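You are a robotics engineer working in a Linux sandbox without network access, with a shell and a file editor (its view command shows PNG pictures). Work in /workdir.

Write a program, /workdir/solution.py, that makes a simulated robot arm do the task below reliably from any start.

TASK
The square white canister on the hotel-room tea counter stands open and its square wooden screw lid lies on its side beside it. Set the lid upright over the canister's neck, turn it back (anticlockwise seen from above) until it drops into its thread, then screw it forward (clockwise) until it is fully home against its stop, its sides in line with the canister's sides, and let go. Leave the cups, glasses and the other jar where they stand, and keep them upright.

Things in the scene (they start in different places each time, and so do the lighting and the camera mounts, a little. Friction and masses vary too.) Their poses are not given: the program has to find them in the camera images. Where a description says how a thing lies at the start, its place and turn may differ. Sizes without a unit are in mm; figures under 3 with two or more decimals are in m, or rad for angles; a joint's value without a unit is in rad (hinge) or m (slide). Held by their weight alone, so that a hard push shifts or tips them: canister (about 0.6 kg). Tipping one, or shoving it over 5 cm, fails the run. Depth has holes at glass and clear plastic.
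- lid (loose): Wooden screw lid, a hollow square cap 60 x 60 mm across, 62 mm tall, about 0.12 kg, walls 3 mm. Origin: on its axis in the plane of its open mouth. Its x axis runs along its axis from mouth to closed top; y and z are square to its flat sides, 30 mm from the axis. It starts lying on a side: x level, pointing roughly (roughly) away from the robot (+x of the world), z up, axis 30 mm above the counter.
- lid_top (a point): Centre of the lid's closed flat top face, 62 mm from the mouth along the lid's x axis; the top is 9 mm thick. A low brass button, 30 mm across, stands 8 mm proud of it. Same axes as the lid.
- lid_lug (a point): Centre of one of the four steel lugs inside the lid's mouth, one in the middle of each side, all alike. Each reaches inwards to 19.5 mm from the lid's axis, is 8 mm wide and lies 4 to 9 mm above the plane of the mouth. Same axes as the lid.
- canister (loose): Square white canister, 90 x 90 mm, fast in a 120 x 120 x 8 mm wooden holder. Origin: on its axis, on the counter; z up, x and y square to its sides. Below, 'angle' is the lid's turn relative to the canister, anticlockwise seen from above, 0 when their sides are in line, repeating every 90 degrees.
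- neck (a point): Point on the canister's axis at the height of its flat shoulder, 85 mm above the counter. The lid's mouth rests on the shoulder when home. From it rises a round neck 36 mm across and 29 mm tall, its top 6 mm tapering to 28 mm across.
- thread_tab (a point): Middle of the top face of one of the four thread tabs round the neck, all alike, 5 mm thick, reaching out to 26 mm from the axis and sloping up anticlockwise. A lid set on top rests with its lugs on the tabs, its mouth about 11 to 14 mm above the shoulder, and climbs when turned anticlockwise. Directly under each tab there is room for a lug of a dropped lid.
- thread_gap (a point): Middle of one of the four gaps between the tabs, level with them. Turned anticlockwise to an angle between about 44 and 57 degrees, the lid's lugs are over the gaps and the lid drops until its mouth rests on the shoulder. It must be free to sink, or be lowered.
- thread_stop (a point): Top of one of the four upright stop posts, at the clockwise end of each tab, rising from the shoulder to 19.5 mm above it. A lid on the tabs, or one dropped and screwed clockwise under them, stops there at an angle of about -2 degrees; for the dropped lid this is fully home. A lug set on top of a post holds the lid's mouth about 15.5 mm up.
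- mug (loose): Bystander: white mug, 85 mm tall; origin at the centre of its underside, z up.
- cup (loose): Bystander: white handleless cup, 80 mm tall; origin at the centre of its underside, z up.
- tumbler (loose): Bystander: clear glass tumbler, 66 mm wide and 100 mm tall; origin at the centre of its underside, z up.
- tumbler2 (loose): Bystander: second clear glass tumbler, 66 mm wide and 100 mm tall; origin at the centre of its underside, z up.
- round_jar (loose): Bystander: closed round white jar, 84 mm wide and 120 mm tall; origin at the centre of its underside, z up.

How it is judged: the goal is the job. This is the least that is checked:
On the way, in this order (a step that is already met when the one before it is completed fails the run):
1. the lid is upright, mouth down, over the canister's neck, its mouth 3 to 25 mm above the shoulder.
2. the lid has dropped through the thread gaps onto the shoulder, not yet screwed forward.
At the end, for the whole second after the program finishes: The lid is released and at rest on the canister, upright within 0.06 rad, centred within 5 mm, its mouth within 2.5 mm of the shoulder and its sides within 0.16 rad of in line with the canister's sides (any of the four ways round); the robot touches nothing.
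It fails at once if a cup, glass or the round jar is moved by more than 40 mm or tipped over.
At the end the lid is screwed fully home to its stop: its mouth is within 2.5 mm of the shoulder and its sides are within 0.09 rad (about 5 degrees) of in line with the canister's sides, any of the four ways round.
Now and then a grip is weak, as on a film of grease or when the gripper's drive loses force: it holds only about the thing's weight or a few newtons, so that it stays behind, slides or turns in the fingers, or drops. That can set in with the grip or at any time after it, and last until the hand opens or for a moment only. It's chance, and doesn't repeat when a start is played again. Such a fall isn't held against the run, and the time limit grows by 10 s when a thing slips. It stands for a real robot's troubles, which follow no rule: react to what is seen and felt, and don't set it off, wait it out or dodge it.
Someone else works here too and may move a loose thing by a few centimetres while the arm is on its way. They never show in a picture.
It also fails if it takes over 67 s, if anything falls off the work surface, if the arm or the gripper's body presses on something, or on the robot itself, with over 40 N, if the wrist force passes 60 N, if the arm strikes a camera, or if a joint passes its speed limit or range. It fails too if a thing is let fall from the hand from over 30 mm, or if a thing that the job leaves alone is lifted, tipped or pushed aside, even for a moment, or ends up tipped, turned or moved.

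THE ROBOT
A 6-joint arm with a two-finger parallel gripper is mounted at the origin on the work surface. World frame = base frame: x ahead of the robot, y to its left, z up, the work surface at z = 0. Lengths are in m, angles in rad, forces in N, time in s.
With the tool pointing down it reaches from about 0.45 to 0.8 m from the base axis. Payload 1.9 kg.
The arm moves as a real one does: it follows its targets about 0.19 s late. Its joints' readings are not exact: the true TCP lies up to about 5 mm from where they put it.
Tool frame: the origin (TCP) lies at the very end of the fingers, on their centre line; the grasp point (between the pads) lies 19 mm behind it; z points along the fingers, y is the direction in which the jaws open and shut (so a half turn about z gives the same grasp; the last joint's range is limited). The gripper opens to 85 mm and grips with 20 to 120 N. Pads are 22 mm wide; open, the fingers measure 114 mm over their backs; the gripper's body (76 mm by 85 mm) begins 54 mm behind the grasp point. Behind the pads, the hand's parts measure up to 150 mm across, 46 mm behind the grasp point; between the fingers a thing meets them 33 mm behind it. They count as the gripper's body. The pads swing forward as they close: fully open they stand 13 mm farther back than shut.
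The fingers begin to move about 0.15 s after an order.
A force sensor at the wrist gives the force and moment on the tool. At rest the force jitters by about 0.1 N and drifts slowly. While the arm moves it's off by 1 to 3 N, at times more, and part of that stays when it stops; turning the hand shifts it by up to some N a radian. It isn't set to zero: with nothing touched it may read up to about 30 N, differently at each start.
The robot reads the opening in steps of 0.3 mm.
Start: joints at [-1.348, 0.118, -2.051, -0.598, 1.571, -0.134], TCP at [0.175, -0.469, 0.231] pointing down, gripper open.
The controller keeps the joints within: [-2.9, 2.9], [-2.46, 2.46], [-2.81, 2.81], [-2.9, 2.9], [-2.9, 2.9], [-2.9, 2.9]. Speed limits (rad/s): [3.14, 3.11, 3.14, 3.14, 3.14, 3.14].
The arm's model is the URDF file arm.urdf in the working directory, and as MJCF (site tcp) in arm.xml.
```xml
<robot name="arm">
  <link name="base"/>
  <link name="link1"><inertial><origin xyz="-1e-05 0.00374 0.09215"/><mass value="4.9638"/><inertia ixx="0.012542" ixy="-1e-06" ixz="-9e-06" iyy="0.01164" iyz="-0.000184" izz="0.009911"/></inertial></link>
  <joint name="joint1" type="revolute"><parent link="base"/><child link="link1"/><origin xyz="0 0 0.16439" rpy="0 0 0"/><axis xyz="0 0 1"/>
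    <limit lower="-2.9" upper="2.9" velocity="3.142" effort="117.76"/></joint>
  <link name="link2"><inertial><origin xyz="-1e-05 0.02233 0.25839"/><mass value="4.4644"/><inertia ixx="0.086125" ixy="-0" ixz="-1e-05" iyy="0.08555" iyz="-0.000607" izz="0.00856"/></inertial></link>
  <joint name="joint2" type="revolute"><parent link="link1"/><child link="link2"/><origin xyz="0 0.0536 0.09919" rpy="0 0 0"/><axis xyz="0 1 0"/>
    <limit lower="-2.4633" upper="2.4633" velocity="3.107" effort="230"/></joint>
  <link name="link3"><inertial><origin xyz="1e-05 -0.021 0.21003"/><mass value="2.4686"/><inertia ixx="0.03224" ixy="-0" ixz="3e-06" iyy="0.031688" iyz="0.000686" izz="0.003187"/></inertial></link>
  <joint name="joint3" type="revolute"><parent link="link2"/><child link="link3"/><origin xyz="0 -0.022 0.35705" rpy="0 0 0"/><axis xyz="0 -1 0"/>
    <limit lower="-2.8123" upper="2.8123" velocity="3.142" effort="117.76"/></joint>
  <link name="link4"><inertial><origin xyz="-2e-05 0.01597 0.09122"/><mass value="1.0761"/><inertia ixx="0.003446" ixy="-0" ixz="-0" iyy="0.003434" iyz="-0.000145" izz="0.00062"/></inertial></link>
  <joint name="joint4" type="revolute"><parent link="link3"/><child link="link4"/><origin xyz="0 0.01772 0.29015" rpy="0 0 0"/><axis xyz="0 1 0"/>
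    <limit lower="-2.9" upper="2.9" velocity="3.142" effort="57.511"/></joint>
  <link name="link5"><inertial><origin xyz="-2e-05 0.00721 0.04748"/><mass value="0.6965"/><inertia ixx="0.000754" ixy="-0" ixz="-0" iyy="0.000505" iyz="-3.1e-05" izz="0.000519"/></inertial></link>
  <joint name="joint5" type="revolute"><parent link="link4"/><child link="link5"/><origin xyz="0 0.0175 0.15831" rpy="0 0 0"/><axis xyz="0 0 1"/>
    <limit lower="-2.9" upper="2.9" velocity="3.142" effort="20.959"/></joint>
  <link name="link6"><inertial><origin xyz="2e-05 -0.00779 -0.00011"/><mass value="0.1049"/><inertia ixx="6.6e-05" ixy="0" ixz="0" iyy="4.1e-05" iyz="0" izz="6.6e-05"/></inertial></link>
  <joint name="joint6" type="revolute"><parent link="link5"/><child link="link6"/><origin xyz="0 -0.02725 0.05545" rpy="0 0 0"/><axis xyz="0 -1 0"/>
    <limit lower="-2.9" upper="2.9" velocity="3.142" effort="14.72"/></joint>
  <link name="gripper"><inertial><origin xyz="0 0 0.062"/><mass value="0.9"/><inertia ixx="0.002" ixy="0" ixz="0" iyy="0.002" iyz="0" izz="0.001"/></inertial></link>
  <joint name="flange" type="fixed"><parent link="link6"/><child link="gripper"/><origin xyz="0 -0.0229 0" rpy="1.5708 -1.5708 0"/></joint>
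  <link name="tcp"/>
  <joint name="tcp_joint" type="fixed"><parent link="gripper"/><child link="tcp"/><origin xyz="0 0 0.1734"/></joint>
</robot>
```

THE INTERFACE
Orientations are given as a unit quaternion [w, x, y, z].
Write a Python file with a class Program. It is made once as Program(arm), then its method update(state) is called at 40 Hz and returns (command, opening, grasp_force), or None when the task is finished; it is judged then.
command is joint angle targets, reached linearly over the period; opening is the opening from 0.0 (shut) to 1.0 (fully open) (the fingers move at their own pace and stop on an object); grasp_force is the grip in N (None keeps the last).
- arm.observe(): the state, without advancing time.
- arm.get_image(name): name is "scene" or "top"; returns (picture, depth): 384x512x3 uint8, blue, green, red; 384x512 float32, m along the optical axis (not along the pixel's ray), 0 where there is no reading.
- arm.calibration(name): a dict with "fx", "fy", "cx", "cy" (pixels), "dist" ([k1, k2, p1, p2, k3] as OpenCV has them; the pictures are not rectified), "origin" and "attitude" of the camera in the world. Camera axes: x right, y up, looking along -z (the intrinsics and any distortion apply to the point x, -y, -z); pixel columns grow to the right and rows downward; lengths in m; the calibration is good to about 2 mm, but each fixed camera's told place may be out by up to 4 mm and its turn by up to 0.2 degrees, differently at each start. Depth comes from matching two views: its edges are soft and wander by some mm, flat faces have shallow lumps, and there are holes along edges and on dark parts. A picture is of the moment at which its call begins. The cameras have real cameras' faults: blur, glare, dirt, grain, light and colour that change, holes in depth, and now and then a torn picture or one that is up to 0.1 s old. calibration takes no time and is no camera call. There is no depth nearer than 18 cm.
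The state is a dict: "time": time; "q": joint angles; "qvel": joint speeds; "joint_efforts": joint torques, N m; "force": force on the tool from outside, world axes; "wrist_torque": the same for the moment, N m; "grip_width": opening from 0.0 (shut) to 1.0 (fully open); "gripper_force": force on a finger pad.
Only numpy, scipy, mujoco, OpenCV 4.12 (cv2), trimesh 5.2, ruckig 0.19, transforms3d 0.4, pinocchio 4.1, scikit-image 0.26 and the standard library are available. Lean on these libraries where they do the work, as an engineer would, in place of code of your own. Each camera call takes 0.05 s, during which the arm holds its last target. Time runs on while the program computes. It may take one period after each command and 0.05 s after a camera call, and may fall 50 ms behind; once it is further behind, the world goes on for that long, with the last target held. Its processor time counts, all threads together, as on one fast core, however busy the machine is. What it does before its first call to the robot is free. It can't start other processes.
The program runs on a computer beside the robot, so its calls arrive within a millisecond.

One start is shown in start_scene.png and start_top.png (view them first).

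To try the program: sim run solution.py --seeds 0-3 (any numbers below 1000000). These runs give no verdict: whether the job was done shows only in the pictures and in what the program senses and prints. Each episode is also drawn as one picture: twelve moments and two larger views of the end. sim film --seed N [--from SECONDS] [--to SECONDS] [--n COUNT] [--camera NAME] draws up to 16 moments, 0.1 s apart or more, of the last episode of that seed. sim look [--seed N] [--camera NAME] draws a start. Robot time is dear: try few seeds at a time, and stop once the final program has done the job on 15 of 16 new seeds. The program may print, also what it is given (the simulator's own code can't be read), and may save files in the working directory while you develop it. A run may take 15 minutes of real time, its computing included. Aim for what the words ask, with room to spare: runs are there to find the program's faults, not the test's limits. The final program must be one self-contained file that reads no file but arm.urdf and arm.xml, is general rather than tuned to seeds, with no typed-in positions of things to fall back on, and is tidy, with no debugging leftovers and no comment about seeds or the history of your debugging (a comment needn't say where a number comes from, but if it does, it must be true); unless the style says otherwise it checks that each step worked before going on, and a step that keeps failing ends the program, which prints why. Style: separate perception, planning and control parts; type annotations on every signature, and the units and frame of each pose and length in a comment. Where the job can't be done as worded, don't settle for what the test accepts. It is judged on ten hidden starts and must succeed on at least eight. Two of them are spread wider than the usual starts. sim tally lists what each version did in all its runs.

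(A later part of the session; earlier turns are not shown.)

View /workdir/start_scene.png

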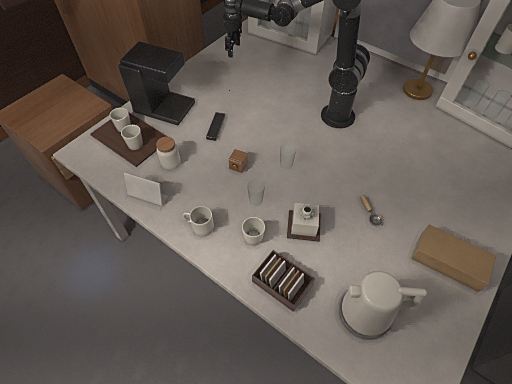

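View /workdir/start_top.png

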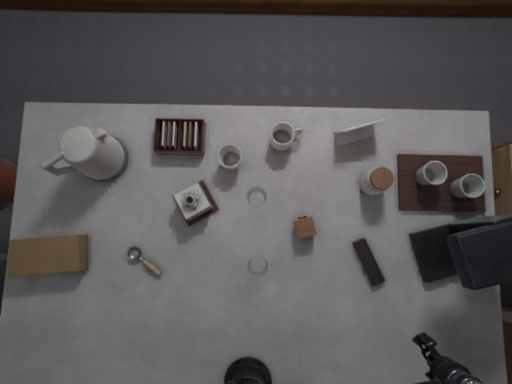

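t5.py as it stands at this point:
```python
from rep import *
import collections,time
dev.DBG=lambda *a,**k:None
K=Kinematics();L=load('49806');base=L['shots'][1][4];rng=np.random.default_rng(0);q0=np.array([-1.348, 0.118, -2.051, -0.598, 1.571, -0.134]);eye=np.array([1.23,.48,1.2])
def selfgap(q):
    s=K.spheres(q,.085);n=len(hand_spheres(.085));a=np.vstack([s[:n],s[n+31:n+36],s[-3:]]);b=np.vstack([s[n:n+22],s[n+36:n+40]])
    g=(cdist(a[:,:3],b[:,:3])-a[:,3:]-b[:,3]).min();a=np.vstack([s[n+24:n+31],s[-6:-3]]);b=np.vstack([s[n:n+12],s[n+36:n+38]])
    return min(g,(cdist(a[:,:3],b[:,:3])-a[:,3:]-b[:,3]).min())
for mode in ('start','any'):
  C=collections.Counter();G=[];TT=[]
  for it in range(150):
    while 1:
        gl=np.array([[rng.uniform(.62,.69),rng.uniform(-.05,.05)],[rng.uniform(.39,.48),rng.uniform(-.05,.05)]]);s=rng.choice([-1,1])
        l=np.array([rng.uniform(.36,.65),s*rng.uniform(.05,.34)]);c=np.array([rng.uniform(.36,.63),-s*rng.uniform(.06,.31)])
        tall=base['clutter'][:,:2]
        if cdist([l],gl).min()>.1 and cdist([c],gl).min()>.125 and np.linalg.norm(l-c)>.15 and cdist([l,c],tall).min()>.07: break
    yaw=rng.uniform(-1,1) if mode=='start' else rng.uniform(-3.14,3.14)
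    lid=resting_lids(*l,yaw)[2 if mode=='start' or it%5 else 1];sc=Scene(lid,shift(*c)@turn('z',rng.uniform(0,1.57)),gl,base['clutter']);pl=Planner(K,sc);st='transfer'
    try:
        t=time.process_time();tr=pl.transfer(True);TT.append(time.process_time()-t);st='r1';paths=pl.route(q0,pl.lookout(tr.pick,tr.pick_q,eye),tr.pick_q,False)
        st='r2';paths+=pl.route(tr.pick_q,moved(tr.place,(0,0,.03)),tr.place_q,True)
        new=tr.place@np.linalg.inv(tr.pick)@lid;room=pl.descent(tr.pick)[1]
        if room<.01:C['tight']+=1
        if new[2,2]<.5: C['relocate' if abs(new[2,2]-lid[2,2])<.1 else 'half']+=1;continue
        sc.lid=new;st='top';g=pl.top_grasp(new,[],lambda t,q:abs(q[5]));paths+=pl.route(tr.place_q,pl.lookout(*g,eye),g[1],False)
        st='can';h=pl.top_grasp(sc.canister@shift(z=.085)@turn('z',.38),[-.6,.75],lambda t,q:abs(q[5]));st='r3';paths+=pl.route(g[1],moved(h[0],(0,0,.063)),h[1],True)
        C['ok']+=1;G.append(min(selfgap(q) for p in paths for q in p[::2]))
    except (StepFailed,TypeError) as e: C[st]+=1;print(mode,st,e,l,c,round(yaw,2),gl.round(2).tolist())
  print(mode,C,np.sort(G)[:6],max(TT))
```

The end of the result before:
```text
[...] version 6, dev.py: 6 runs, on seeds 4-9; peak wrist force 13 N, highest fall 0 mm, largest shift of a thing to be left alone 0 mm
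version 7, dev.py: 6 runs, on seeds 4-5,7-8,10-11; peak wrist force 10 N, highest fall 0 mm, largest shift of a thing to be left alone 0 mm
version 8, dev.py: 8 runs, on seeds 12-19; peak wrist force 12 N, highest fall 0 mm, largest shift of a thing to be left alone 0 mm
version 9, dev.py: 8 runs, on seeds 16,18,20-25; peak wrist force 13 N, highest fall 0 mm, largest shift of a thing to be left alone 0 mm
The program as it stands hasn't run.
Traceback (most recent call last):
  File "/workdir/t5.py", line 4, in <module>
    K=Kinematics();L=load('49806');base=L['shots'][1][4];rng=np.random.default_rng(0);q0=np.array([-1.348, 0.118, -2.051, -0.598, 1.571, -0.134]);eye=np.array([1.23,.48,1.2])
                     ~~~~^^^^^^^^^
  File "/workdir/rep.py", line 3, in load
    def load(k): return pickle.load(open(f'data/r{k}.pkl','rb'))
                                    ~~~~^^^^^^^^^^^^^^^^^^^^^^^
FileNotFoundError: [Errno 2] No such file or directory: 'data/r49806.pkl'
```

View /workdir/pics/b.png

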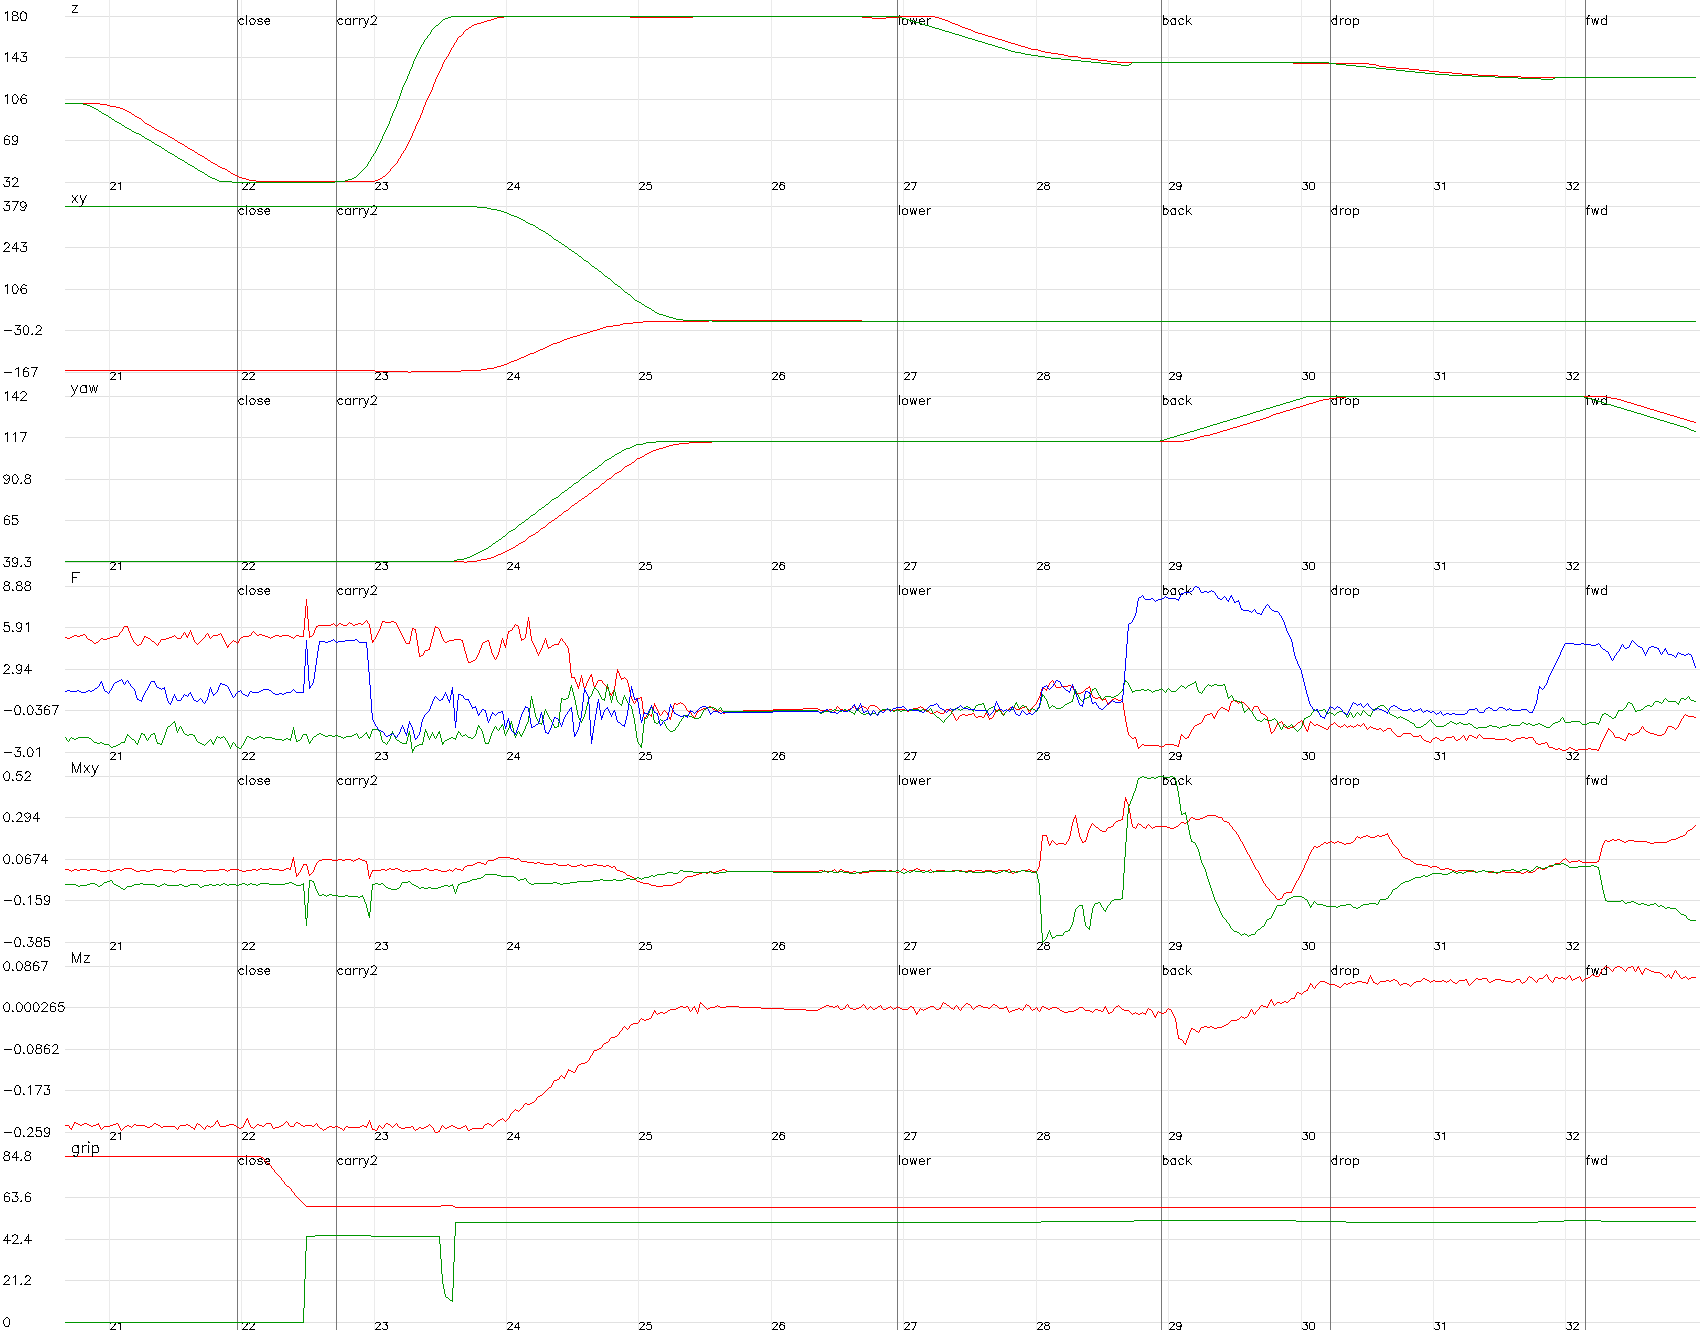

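```bash
cd /workdir; mv data/r* old/; sed -i "s/L=load('49806')/L=pickle.load(open('old\/r49806.pkl','rb'))/" t5.py; python3 t5.py
mkdir -p inj
cat > inj/low.py <<'E'
_g = Job.grasp
def g(s, tool, lid, n=[0]):
    n[0] += 1
    yield from _g(s, *((moved(tool,(0,0,.013)), moved(lid,(0,0,.013))) if n[0]==2 else (tool, lid)))
Job.grasp = g
E
cat > inj/wrongway.py <<'E'
_t = Job.transfer
def t(s, tip, n=[0]):
    n[0] += 1
    if n[0]==1:
        sc=s.perception.scene;c=lid_centre(sc.lid);sc.lid=shift(*c)@turn('z',np.pi)@shift(*-c)@sc.lid
    yield from _t(s, tip)
    if n[0]==1: s.perception.scene.lid=s.perception.scene.lid
Job.transfer = t
E
cat > inj/tabs.py <<'E'
_s = Job.seat
def st(s):
    s.perception.scene.canister=moved(s.perception.scene.canister,(.025,-.025,0),.2)
    yield from _s(s); raise StepFailed('staged: let go on the tabs')
Job.seat = st
E
cat > inj/behind.py <<'E'
_w = Motion.wait
def w(s, d, n=[0]):
    for q,o,f in _w(s, d):
        if n[0]==0 and o<.74 and s.tool[2,2]<-.99:
            if s.tool[2,3]>.075: n[0]=1
            else: o=.73
        yield q,o,f
Motion.wait = w
E
i=26; for n in low wrongway tabs behind; do cat dev.py inj/$n.py > dev_$n.py; echo == $n; sim run dev_$n.py --seeds $i; i=$((i+1)); done
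```

```text
start transfer there is no room to pick the lid up and put it down [0.367 0.097] [ 0.599 -0.257] 0.11 [[0.64, 0.04], [0.41, 0.0]]
start Counter({'ok': 140, 'relocate': 9, 'tight': 3, 'transfer': 1}) [0.032 0.035 0.037 0.038 0.041 0.046] 0.23967056400000075
any Counter({'ok': 105, 'half': 30, 'relocate': 15}) [0.034 0.034 0.038 0.038 0.038 0.04 ] 0.3268166009999902
== low
seed 26: ran (43.58 s, 4.08 s of it while the program computed)
  peaks (forces smoothed over 0.04 s; joint_speed as a share of its limit): {'wrist_N': 10.49, 'joint_speed': 0.51}
  printed:
      0.1 transfer 0.807 lean 30.000 60.000 room 0.041 0.041 [ 0.62  -0.166] [ 0.604 -0.175]
      3.8 approach 0.094 [ 0.728 -1.1    0.   ] 0.041 0.041
     12.3 laid True -0.843
     14.1 put error [ 3.297 -0.87   0.   ]
     17.1 approach 0.102 [ 1.166 -0.258  0.   ] 0.053 0.053
     22.3 line up [-8.69  -2.761 -0.   ] 0.141 resid [-10.173  -1.533   0.   ] yaw err -2.363
     24.9 seated True 37.785 [-0.6   -0.521 10.319  0.036 -0.078 -0.006]
     25.8 line up [ 9.236  2.47  -0.   ] -0.165 resid [-1.985  1.808  0.   ] yaw err -1.103
     30.0 seated True 14.531 [-0.877 -0.266  4.991 -0.081  0.198 -0.004]
     33.2 drop 50.500 13.423 [-1.386 -0.246  5.097 -0.097  0.215 -0.04 ]
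     35.9 stop True -2.021 [0.008 0.009] [ 1.607  0.835  7.537 -0.075 -0.35   0.082]
     38.0 seating 0.260 -3.367 -1.271
    The lid is home.
    DONE at 37.9583
     41.5 seating 0.201 -3.474 -1.593
    CHECK canister moved [-0.707 -0.297] -2.0 glasses [4.    5.657]
    log 51963
seed 26 drawn, picture: /workdir/pics/film_45_26.png
1 run
== wrongway
seed 27: ran (57.28 s, 6.33 s of it while the program computed)
  peaks (forces smoothed over 0.04 s; joint_speed as a share of its limit): {'wrist_N': 12.41, 'joint_speed': 0.51}; upsets: ['lid was moved 32 mm at 2.7 s']
  printed:
      0.1 transfer 4.283 lean 40.000 40.000 room 0.022 0.045 [0.472 0.078] [0.497 0.144]
      4.0 approach 0.125 [-26.004  17.216   0.   ] 0.022 0.022
      4.0 transfer 7.792 lean 40.000 40.000 room 0.010 0.045 [0.446 0.096] [0.457 0.164]
      5.8 approach 0.125 [-1.115  0.544  0.   ] 0.010 0.010
     13.1 laid True 0.460
    14.9 s: the lid is partly hidden; moving the arm aside
     18.2 put error [0.352 0.6   0.   ]
     18.2 transfer 0.480 lean 40.000 50.000 room 0.040 0.045 [0.46  0.159] [0.462 0.155]
     22.3 approach 0.095 [ 0.054 -0.327  0.   ] 0.040 0.040
     29.7 laid True 3.518
     31.6 put error [-0.271  0.354 -0.   ]
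     34.8 approach 0.102 [0.756 0.432 0.   ] 0.053 0.053
     40.2 line up [ 0.1   -0.954 -0.   ] -0.011 resid [-0.213  0.126  0.   ] yaw err 0.464
     44.1 seated True 15.044 [-1.737  1.682  5.005  0.397  0.382  0.008]
     47.3 drop 50.500 13.462 [-2.306  0.861  4.761 -0.024  0.225 -0.001]
     49.8 stop True -0.601 [-0.035  0.004] [ 1.153  1.448  7.149  0.554 -0.094  0.076]
     52.1 seating 0.086 -2.797 -3.362
    The lid is home.
    DONE at 52.1417
     55.1 seating 1.257 -1.673 -2.211
    CHECK canister moved [-0.481 -2.126] -1.6 glasses [0. 0.]
    log 49327
seed 27 drawn, picture: /workdir/pics/film_46_27.png
1 run
== tabs
seed 28: ran (47.95 s, 5.7 s of it while the program computed)
  peaks (forces smoothed over 0.04 s; joint_speed as a share of its limit): {'wrist_N': 7.19, 'joint_speed': 0.51}
  printed:
      0.1 transfer 0.794 lean 30.000 60.000 room 0.024 0.041 [ 0.578 -0.117] [ 0.581 -0.134]
      3.9 approach 0.094 [-1.372 -1.498  0.   ] 0.027 0.024
     11.1 laid True 4.563
     12.9 put error [ 2.492 -2.564  0.   ]
     16.3 approach 0.102 [-1.138  0.199  0.   ] 0.053 0.053
     21.7 line up [-25.177  23.861  -0.   ] -11.505 resid [-2.272 -1.242  0.   ] yaw err -0.570
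     23.5 line up [ 0.445  0.015 -0.   ] -0.110 resid [-2.068 -0.697  0.   ] yaw err -0.333
     27.7 seated True 13.940 [-1.039 -0.417  6.117 -0.102  0.267  0.008]
    27.7 s: staged: let go on the tabs
     29.4 seating 0.262 10.619 22.060
     31.2 approach 0.198 [ 0.022 -0.019  0.444] 0.027 0.027
     37.4 drop 50.500 13.554 [-1.709 -0.435  6.666 -0.028  0.322  0.072]
     40.0 stop True -1.648 [-0.138  0.116] [ 0.41  -0.638  6.181  0.173  0.09   0.014]
     42.2 seating 0.890 -1.175 -3.190
    The lid is home.
    DONE at 42.2
     45.8 seating 1.188 -1.915 -2.665
    CHECK canister moved [-0.62   0.003] -1.9 glasses [0. 0.]
    log 49342
seed 28 drawn, picture: /workdir/pics/film_47_28.png
1 run
== behind
seed 29: ran (48.18 s, 5.56 s of it while the program computed)
  peaks (forces smoothed over 0.04 s; joint_speed as a share of its limit): {'wrist_N': 9.03, 'joint_speed': 0.51}
  printed:
      0.1 transfer 0.535 lean 40.000 50.000 room 0.040 0.036 [ 0.429 -0.332] [ 0.424 -0.338]
      3.5 approach 0.095 [-0.586 -0.497  0.   ] 0.040 0.040
     11.4 laid True 2.259
     13.2 put error [ 0.873 -0.34   0.   ]
     16.4 approach 0.102 [-0.882 -0.948  0.   ] 0.053 0.053
    20.3 s: the lid has slipped out of the hand
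     24.6 approach 0.102 [-1.069 -0.966  0.   ] 0.053 0.053
     30.4 line up [-2.62   2.251 -0.   ] 0.034 resid [-2.219  2.274  0.   ] yaw err -0.240
     34.5 seated True 14.151 [-1.647 -0.282  6.222 -0.085  0.329  0.009]
     37.7 drop 50.500 13.449 [-3.228 -1.56   4.614 -0.144  0.148  0.04 ]
     40.1 stop True -0.596 [-0.139  0.039] [ 2.077  0.878  6.946  0.273 -0.048  0.019]
     42.5 seating 0.168 -4.254 -1.590
    The lid is home.
    DONE at 42.5083
     46.0 seating 0.125 -4.353 -2.023
    CHECK canister moved [-1.708 -0.372] -2.5 glasses [5.657 0.   ]
    log 48758
seed 29 drawn, picture: /workdir/pics/film_48_29.png
1 run
```

```bash
cd /workdir; sim run dev_wrongway.py --seeds 12; awk 'length>100{print FILENAME":"FNR}' solution.py; python3 -m pyflakes solution.py 2>&1 | head; wc -l solution.py
```

```bash
cd /workdir; sed -n '/^# Control/,$p' solution.py
```

```text
seed 12: ran (66.89 s, 6.97 s of it while the program computed)
  peaks (forces smoothed over 0.04 s; joint_speed as a share of its limit): {'wrist_N': 9.55, 'joint_speed': 0.51}
  printed:
      0.1 transfer 0.546 lean 40.000 50.000 room 0.026 0.045 [0.575 0.262] [0.578 0.264]
      4.7 approach 0.095 [1.066 0.484 0.   ] 0.026 0.026
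     11.7 laid True 10.676
    13.4 s: the lid is partly hidden; moving the arm aside
     17.1 put error [-1.163  2.111 -8.   ]
     17.1 transfer 0.544 lean 40.000 50.000 room 0.050 0.043 [0.581 0.258] [0.577 0.263]
     21.6 approach 0.105 [0.531 0.1   0.   ] 0.050 0.050
     29.2 laid True 1.569
     30.9 put error [-2.491  1.899  0.   ]
     30.9 transfer 0.581 lean 40.000 50.000 room 0.040 0.045 [0.582 0.259] [0.578 0.264]
     35.3 approach 0.095 [-0.842  0.162  0.   ] 0.040 0.040
     42.5 laid True 4.279
     44.3 put error [-0.96   0.725  0.   ]
     46.9 approach 0.102 [0.514 0.385 0.   ] 0.053 0.053
     52.4 line up [ 2.266 -2.033 -0.   ] -0.331 resid [ 2.73  -0.656  0.   ] yaw err -0.264
     56.7 seated True 13.773 [-0.8    0.563  5.444  0.122  0.219 -0.001]
     59.9 drop 50.500 13.476 [-0.035  0.725  5.821 -0.024  0.227 -0.168]
     62.4 stop True -0.925 [0.311 0.141] [-1.442  1.064  9.184  0.312  0.244  0.213]
     64.8 seating 0.471 -2.940 -1.840
    The lid is home.
    DONE at 64.7583
    log 49653
seed 12 drawn, picture: /workdir/pics/film_49_12.png
1 run
solution.py:706
solution.py:1264
1421 solution.py
```

```text
# Control
# --------------------------------------------------------------------------------------

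GRIP_FORCE = 40.0                   # N
SETTLE_TIME = 0.4                   # for the arm to catch up with its target, s
JAM_MOMENT = 0.6                    # about the lid's axis, N m
STOP_MOMENT = 0.03                  # rise in it that marks the stop, N m
DRAG_ARM = 0.005                    # moment per newton that presses the lid down, m
LAST_TRY_TIME = 55.0                # after which there is none left to screw once more, s
# Angles of the lid relative to the canister, anticlockwise from above, rad.
SEAT_ANGLE = np.radians(22.0)       # lugs over the tabs, clear of posts and gaps
GAP_ANGLE = np.radians(50.5)        # lugs over the middle of the gaps
STOP_ANGLE = np.radians(-2.0)       # lugs against the posts
# Heights of the lid's mouth above the shoulder, m.
ON_TABS, ON_NECK_TOP = 0.0135, 0.025
SEEN_DOWN = 0.003                   # a lid seen lower than this has dropped


class Motion:
    """Moves the arm and the hand, and feels through the wrist."""

    def __init__(self, arm: Any, kinematics: Kinematics) -> None:
        self.kinematics = kinematics
        self.state: dict[str, Any] = arm.observe()
        self.q = np.array(self.state["q"])      # latest joint targets, rad
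        self.opening = 1.0
        self.readings: deque[Array] = deque(maxlen=6)
        self.zero = np.zeros(6)

    def sense(self, state: dict[str, Any]) -> None:
        """Takes in the state of a new period."""
        self.state = state
        self.readings.append(np.concatenate([state["force"], state["wrist_torque"]]))

    @property
    def target(self) -> Pose:
        """Where the tool has been told to be."""
        return self.kinematics.forward(self.q)

    @property
    def tool(self) -> Pose:
        """Where the joints say that the tool is."""
        return self.kinematics.forward(self.state["q"])

    @property
    def gap(self) -> float:
        """Distance between the pads, m."""
        return self.state["grip_width"] * FULL_OPENING

    @property
    def holding(self) -> bool:
        """Whether the jaws stand as far apart as the lid is wide."""
        return abs(self.gap - LID_WIDTH) < 0.005

    @property
    def wrench(self) -> Array:
        """Force (N) and moment (N m) on the tool since the last tare, world axes."""
        return (self.readings[-1] + self.readings[-2]) / 2 - self.zero

    def tare(self) -> None:
        """Counts the present load on the wrist as none."""
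        self.zero = np.mean(self.readings, axis=0)

    def spheres(self) -> Array:
        """Spheres (world, m) that cover the robot as it stands."""
        return self.kinematics.spheres(self.state["q"], self.gap)

    def wait(self, duration: float) -> Steps:
        """Holds the targets for a time, s."""
        for _ in range(round(duration / PERIOD)):
            yield self.q, self.opening, GRIP_FORCE

    def servo(self, tool: Pose) -> Steps:
        """One period towards a nearby tool pose."""
        q = self.kinematics.inverse(tool, self.q)
        if q is None:
            raise StepFailed("a pose is out of reach")
        self.q = q
        yield from self.wait(PERIOD)

    def follow(self, targets: Array, limit: float = np.inf, loaded: bool = False) -> Steps:
        """Plays joint targets. Fails if the force passes the limit (N) or the load is lost."""
        for index, self.q in enumerate(targets):
            yield from self.wait(PERIOD)
            if np.linalg.norm(self.wrench[:3]) > limit:
                back = straight_path(self.kinematics, self.q, moved(self.tool, (0, 0, 0.005)))
                yield from self.follow(back[2::2])
                raise StepFailed("the hand met something on its way down")
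            if loaded and not self.holding:
                braking = np.minimum(index + np.cumsum(np.linspace(1, 0, 10)), len(targets) - 1)
                yield from self.follow(CubicSpline(np.arange(len(targets)), targets)(braking))
                raise StepFailed("the lid has slipped out of the hand")

    def line(self, goal: Pose) -> Steps:
        """Moves the tool straight to a pose and lets it settle."""
        path = straight_path(self.kinematics, self.q, goal)
        yield from self.follow(timed(self.kinematics, path, 0.3))
        yield from self.wait(SETTLE_TIME)

    def travel(self, planner: Planner, goal: Pose, near: Array, loaded: bool) -> Steps:
        """Goes up, across and down to a tool pose whose joint angles are near the given ones."""
        paths = planner.route(self.q, goal, near, loaded)
        up, across, down = (timed(self.kinematics, path, speed)
                            for path, speed in zip(paths, (0.3, 0.5, 0.3)))
        yield from self.follow(blended(blended(up, across), down), loaded=loaded)
        yield from self.wait(SETTLE_TIME)

    def reach_down(self, goal: Pose) -> Steps:
        """Goes level to above a tool pose and then down to it, feeling for anything in the way."""
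        above = moved(goal, (0, 0, self.target[2, 3] - goal[2, 3]))
        across = timed(self.kinematics, straight_path(self.kinematics, self.q, above), 0.25)
        down = timed(self.kinematics, straight_path(self.kinematics, across[-1], goal), 0.07)
        yield from self.wait(0.1)
        self.tare()
        yield from self.follow(blended(across, down), limit=10.0)

    def touch_down(self, expected: float, beyond: float) -> Steps:
        """Lowers the lid until something carries it, ever slower as contact gets more likely.

        False if nothing does within beyond (m) past the expected TCP height (world, m).
        """
        tool, patience = self.target, round(SETTLE_TIME / PERIOD)
        while self.wrench[2] < (3.0 if tool[2, 3] < expected + 0.003 else 6.0):
            if not self.holding:
                raise StepFailed("the lid has slipped out of the hand")
            left = tool[2, 3] - expected
            if left > -beyond:
                speed = np.interp(left, (0.002, 0.005, 0.012, 0.02), (0.005, 0.012, 0.012, 0.035))
                tool[2, 3] -= speed * PERIOD
            elif (patience := patience - 1) < 0:
                return False
            yield from self.servo(tool)
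        tool[2, 3] = self.tool[2, 3]
        yield from self.servo(tool)
        yield from self.wait(0.2)
        return True

    def twist(self, angle: float, speed: float, limit: Callable[[float], float]) -> Steps:
        """Turns the tool about the vertical (rad, rad/s), rising if it is pushed up hard.

        Ends early if the resisting moment, less the drag from pressing down, passes the limit
        (N m), a function of the last joint's angle. Returns whether it did, and rows of that
        angle and the moment along the way.
        """
        tool, record, ended = self.target, [], False
        ceiling, count = tool[2, 3] + 0.004, int(abs(angle) / (speed * PERIOD)) + 1
        while len(record) < count and not ended:
            pushed_up = self.wrench[2] > 12.0 and tool[2, 3] < ceiling
            tool = moved(tool, (0, 0, 0.003 * PERIOD * pushed_up), angle / count)
            yield from self.servo(tool)
            joint = self.state["q"][5]
            moment = -np.sign(angle) * self.wrench[5] - DRAG_ARM * abs(self.wrench[2])
            record.append((joint, moment))
            ended = moment > limit(joint)
        return ended, np.array(record)

    def close(self) -> Steps:
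        """Shuts the jaws on the lid, slowly enough to centre it without a knock."""
        for self.opening in np.linspace(1.0, (LID_WIDTH - 0.004) / FULL_OPENING, 16):
            yield from self.wait(PERIOD)
        yield from self.set_jaws(0.0)

    def set_jaws(self, opening: float) -> Steps:
        """Orders an opening (0..1) and waits until the fingers have come to rest."""
        self.opening = opening
        yield from self.wait(0.25)
        for _ in range(15):
            before = self.gap
            yield from self.wait(0.1)
            if abs(self.gap - before) < 0.0005:
                break


class Job:
    """The task, as a loop of looking and doing the next thing that is needed."""

    def __init__(self, arm: Any) -> None:
        self.kinematics = Kinematics()
        self.perception = Perception(arm)
        self.motion = Motion(arm, self.kinematics)
        self.start_q = self.motion.q.copy()
        self.bias = np.zeros(3)                 # from the cameras' world to the arm's, m
        self.sure_axis = np.zeros(3)            # world direction in which the bias is known
        self.in_hand: Optional[Pose] = None     # the lid in the tool frame, while it hangs there
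        self.put_down: Optional[Pose] = None    # the tool, as it last let go on the counter
        self.missed_looks = 0                   # close looks at the lid that failed in a row
        self.screwed = 0                        # how often the lid has been turned forward
        self.felt_stop = False                  # whether the last turn ended against the stop

    def run(self) -> Steps:
        """Works until the lid is home, or until too many steps have failed."""
        failures = 0
        yield from self.motion.wait(2 * PERIOD)
        for _ in range(12):
            try:
                yield from self.clear_hand()
                scene = yield from self.find_things()
                if self.screwed and is_home(scene) and (self.felt_stop or self.screwed > 1):
                    print("The lid is home" + ("." if self.felt_stop else ", judged by eye alone."))
                    return
                if self.screwed and self.motion.state["time"] > LAST_TRY_TIME and (
                        self.felt_stop or is_home(scene)):
                    print("Eye and touch disagree on whether the lid is home, and time is up.")
                    return
                yield from self.advance(scene)
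            except StepFailed as failure:
                failures += 1
                print(f"{self.motion.state['time']:.1f} s: {failure}")
                if failures == 6:
                    break
        print("Giving up: the steps keep failing.")

    @property
    def planner(self) -> Planner:
        """A planner for the scene as last seen."""
        return Planner(self.kinematics, self.perception.scene)

    def find_things(self) -> Steps:
        """Surveys the counter, from the start pose if the arm is in the way here."""
        last, put_down, self.put_down = self.perception.scene, self.put_down, None
        try:
            scene = self.perception.survey(self.motion.spheres(), fussy=last is not None)
        except StepFailed as failure:
            if last is None:
                raise
            print(f"{self.motion.state['time']:.1f} s: {failure}; moving the arm aside")
            yield from self.motion.travel(self.planner, self.kinematics.forward(self.start_q),
                                          self.start_q, loaded=False)
            scene = self.perception.survey(self.motion.spheres())
        if put_down is not None:
            # The jaws left the lid centred between them, which shows the bias across them.
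            error = lid_centre(last.lid) - lid_centre(scene.lid)
            if np.linalg.norm(error) < 0.02 and abs(error @ put_down[:3, 1]) < 0.011:
                self.sure_axis = put_down[:3, 1] * [1, 1, 0]
                self.bias += self.sure_axis * ((error - self.bias) @ self.sure_axis)
        return scene

    def advance(self, scene: Scene) -> Steps:
        """Does what the lid's present state calls for."""
        off_centre, height, angle = seating(scene)
        upright = scene.lid[2, 2] > 0.5
        if off_centre < 0.007 and height < ON_TABS + 0.006:
            yield from self.pick_from_above([STOP_ANGLE - 0.1 - angle, GAP_ANGLE + 0.1 - angle])
            self.in_hand = None
            yield from self.screw(angle, dropped=height < SEEN_DOWN)
        elif upright and height < -0.04 and self.planner.top_grasp(scene.lid, [], self.grasp_cost):
            yield from self.pick_from_above([])
            yield from self.seat()
            yield from self.screw(SEAT_ANGLE, dropped=False)
        else:
            yield from self.transfer(tip=not upright)

    def clear_hand(self) -> Steps:
        """Lets go of the lid, first putting it down if it hangs in the hand, and draws back."""
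        motion = self.motion
        if self.in_hand is not None and motion.holding:
            cost, place, q = self.planner.placing(self.level(motion.target @ self.in_hand),
                                                  self.in_hand, motion.q)
            if cost == np.inf:
                raise StepFailed("there is no room to put the lid down")
            yield from self.lay(place, q)
        self.in_hand = None
        if motion.opening < 1:
            yield from motion.set_jaws(1.0)
        if motion.gap < LID_WIDTH + 0.012:
            yield from motion.wait(0.5)
            raise StepFailed("the hand has not opened")
        tool = motion.target
        # A hand that points straight down may be over the canister, and has the reach to go higher.
        rise = TRAVEL_Z + 0.05 * (tool[2, 2] < -0.99) - tool[2, 3]
        if rise > 0.005:
            yield from motion.line(moved(tool, (0, 0, rise)))

    @staticmethod
    def level(lid: Pose) -> Pose:
        """The nearest pose in which one of the lid's faces is level."""
        axis = lid[:3, np.abs(lid[2, :3]).argmax()]
        pose = lid.copy()
        pose[:3, :3] = (Rotation.align_vectors([0, 0, np.sign(axis[2])], axis)[0].as_matrix()
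                        @ lid[:3, :3])
        return pose

    def check_grip(self) -> None:
        """Fails if the lid is not between the jaws."""
        if not self.motion.holding:
            raise StepFailed(f"the lid is not gripped (jaws {self.motion.gap * 1e3:.0f} mm apart)")

    def approach(self, tool: Pose, q: Array) -> Steps:
        """Stops above a grasp and looks again; True if the grasp is still good."""
        planner = self.planner
        above = planner.lookout(moved(tool, self.bias), q, self.perception.cameras["scene"].origin)
        yield from self.motion.travel(planner, above, q, loaded=False)
        before = planner.scene.lid
        try:
            now = self.perception.survey(self.motion.spheres(), untouched=True).lid
        except StepFailed:
            self.missed_looks += 1
            if self.missed_looks < 2:
                raise
            print("The lid shows only from afar; going down by feel.")
            return True
        self.missed_looks = 0
        return (np.linalg.norm(lid_centre(now) - lid_centre(before)) < 0.006
                and now[:3, 2] @ before[:3, 2] > 0.9
                and abs(wrap(yaw_of(now) - yaw_of(before), QUARTER)) < 0.1
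                and self.planner.descent(tool, q)[1] > min(0.01, planner.descent(tool, q)[1] - 0.005))

    def grasp(self, tool: Pose, lid: Pose) -> Steps:
        """Goes down to a grasp of the lid (both as the cameras have them) and shuts the jaws."""
        motion = self.motion
        yield from motion.reach_down(moved(tool, self.bias))
        self.felt_stop = False
        yield from motion.close()
        self.check_grip()
        self.in_hand = np.linalg.inv(tool) @ lid

    def transfer(self, tip: bool) -> Steps:
        """Moves the lid to open counter, tipping it on the way if asked."""
        for _ in range(3):
            lid, plan = self.perception.scene.lid, self.planner.transfer(tip)
            if (yield from self.approach(plan.pick, plan.pick_q)):
                yield from self.grasp(plan.pick, lid)
                yield from self.lay(plan.place, plan.place_q)
                return
        raise StepFailed("things keep moving")

    def lay(self, place: Pose, q: Array) -> Steps:
        """Carries the lid to a tool pose at which it rests on the counter."""
        motion = self.motion
        yield from motion.travel(self.planner, moved(place, (0, 0, 0.03)), q, loaded=True)
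        self.check_grip()
        motion.tare()
        touched = yield from motion.touch_down(place[2, 3], 0.008)
        self.perception.scene.lid = place @ self.in_hand
        self.in_hand, self.put_down = None, place
        if not touched:
            raise StepFailed("the counter was not felt under the lid")

    def grasp_cost(self, tool: Pose, q: Array) -> float:
        """Prefers little wrist travel, and jaws that shut along the less sure direction."""
        return 0.3 * abs(q[5] - self.motion.q[5]) + 1.5 * abs(tool[:3, 1] @ self.sure_axis)

    def pick_from_above(self, turns: Sequence[float]) -> Steps:
        """Grips the upright lid along its axis, leaving room for the given turns (rad)."""
        for _ in range(3):
            lid = self.perception.scene.lid
            plan = self.planner.top_grasp(lid, turns, self.grasp_cost) if lid[2, 2] > 0.5 else None
            if plan is None:
                raise StepFailed("the lid cannot be gripped from above")
            if (yield from self.approach(*plan)):
                yield from self.grasp(plan[0], lid)
                return
        raise StepFailed("things keep moving")

    def seat(self) -> Steps:
        """Carries the lid over the neck, lines it up by eye and lowers it onto the tabs."""
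        motion, planner = self.motion, self.planner
        over = planner.scene.canister @ shift(z=SHOULDER_Z) @ turn("z", SEAT_ANGLE)
        plan = planner.top_grasp(over, [-0.6, 0.75], lambda _, q: 0.3 * abs(q[5] - motion.q[5]))
        if plan is None:
            raise StepFailed("there is no room for the hand over the canister")
        hover = moved(plan[0], (0, 0, TRAVEL_Z - plan[0][2, 3]))
        yield from motion.travel(planner, hover, plan[1], loaded=True)
        for by_eye in (True, True, False):
            bias = yield from self.line_up(by_eye)
            down = SHOULDER_Z + self.in_hand[2, 3]      # TCP height, mouth on the shoulder, m
            touched = yield from motion.touch_down(down + ON_TABS, 0.005)
            self.check_grip()
            height = motion.tool[2, 3] - down
            if height < ON_NECK_TOP - 0.0025:
                self.in_hand, self.bias, self.sure_axis = None, bias, np.zeros(3)
                if not touched:
                    raise StepFailed("the tabs were not felt under the lid")
                return
            # Contact above the top of the neck means that the lid has slid down in the fingers.
            self.in_hand = shift(z=max(0.0, height - ON_NECK_TOP)) @ self.in_hand
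            yield from motion.line(moved(motion.target, (0, 0, 0.035)))
        raise StepFailed("the lid does not go down over the neck")

    def line_up(self, by_eye: bool) -> Steps:
        """Brings the held lid onto the canister's axis, at the angle at which it is set on.

        Unless by_eye, the joints and the bias say where the lid is. Returns the bias found here.
        """
        motion = self.motion
        for _ in range(4):
            self.check_grip()
            lid = motion.tool @ self.in_hand
            scene = self.perception.survey_holding(motion.spheres(), moved(lid, -self.bias), by_eye)
            offset = (scene.canister[:3, 3] - scene.lid[:3, 3]) * [1, 1, 0]
            yaw = wrap(yaw_of(scene.canister) + SEAT_ANGLE - yaw_of(motion.tool), QUARTER)
            yield from motion.line(moved(motion.target, offset, yaw))
            if np.linalg.norm(offset) < 0.015:
                self.check_grip()
                motion.tare()
                return (lid[:3, 3] - scene.lid[:3, 3]) * [1, 1, 0]
        raise StepFailed("the lid cannot be lined up with the neck")

    def screw(self, angle: float, dropped: bool) -> Steps:
        """Turns the lid, gripped on the neck at an angle (rad), back until it drops, then home."""
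        motion = self.motion
        in_line = yaw_of(motion.target) - angle     # the tool's yaw at angle 0, rad

        def way_to(goal: float) -> float:
            return wrap(in_line + goal - yaw_of(motion.target))

        if not dropped:
            on_tabs = motion.tool[2, 3]
            for goal in GAP_ANGLE + np.radians([0.0, 6.0, -6.0]):
                yield from motion.twist(way_to(goal), 0.45, lambda _: JAM_MOMENT)
                yield from motion.wait(0.15)
                if not (yield from motion.touch_down(on_tabs - ON_TABS, 0.008)):
                    raise StepFailed("the shoulder was not felt under the lid")
                if on_tabs - motion.tool[2, 3] > 0.008:
                    break
            else:
                raise StepFailed("the lid was not felt to drop into its thread")
        elif angle < SEAT_ANGLE:    # a run-up is needed to tell the stop from the drag
            yield from motion.twist(way_to(SEAT_ANGLE), 0.45, lambda _: JAM_MOMENT)
            yield from motion.wait(0.15)
        self.screwed += 1
        jammed, run = yield from motion.twist(way_to(STOP_ANGLE + 0.09), 0.45, lambda _: JAM_MOMENT)
        if jammed:
            raise StepFailed("the lid jammed short of its stop")
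        _, run_in = yield from motion.twist(way_to(STOP_ANGLE + 0.04), 0.2, lambda _: JAM_MOMENT)
        # The sensor drifts as the hand turns; the stop shows as a rise above that trend.
        joints, moments = np.vstack([run[9:], run_in])[-45:].T
        trend = np.poly1d(siegelslopes(moments, joints)[:2])
        self.felt_stop, _ = yield from motion.twist(way_to(STOP_ANGLE - 0.13), 0.12,
                                                    trend + STOP_MOMENT)
        if not self.felt_stop:
            raise StepFailed("no stop was felt")
        # One lug meets its post first; a little more brings the others up to theirs.
        yield from motion.twist(min(-0.015, way_to(STOP_ANGLE - 0.045)), 0.12, lambda _: JAM_MOMENT)
        yield from motion.wait(0.2)


def seating(scene: Scene) -> tuple[float, float, float]:
    """The lid's distance from the canister's axis, its height above the shoulder (m), and its
    angle (rad), taken in the quarter turn that holds the thread."""
    offset = scene.lid[:3, 3] - scene.canister[:3, 3]
    middle = (STOP_ANGLE + GAP_ANGLE) / 2 + 0.1
    angle = middle + wrap(yaw_of(scene.lid) - yaw_of(scene.canister) - middle, QUARTER)
    return float(np.linalg.norm(offset[:2])), offset[2] - SHOULDER_Z, angle


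def is_home(scene: Scene) -> bool:
    """Whether the lid is seen down on the shoulder, centred and at the angle of its stop."""
    off_centre, height, angle = seating(scene)
    return off_centre < 0.005 and -0.01 < height < SEEN_DOWN and abs(angle - STOP_ANGLE) < 0.08


class Program:
    """The interface to the robot."""

    def __init__(self, arm: Any) -> None:
        self.job = Job(arm)
        self.steps = self.job.run()

    def update(self, state: dict[str, Any]) -> Optional[Command]:
        """The next command, or None once the job is over."""
        self.job.motion.sense(state)
        return next(self.steps, None)
```

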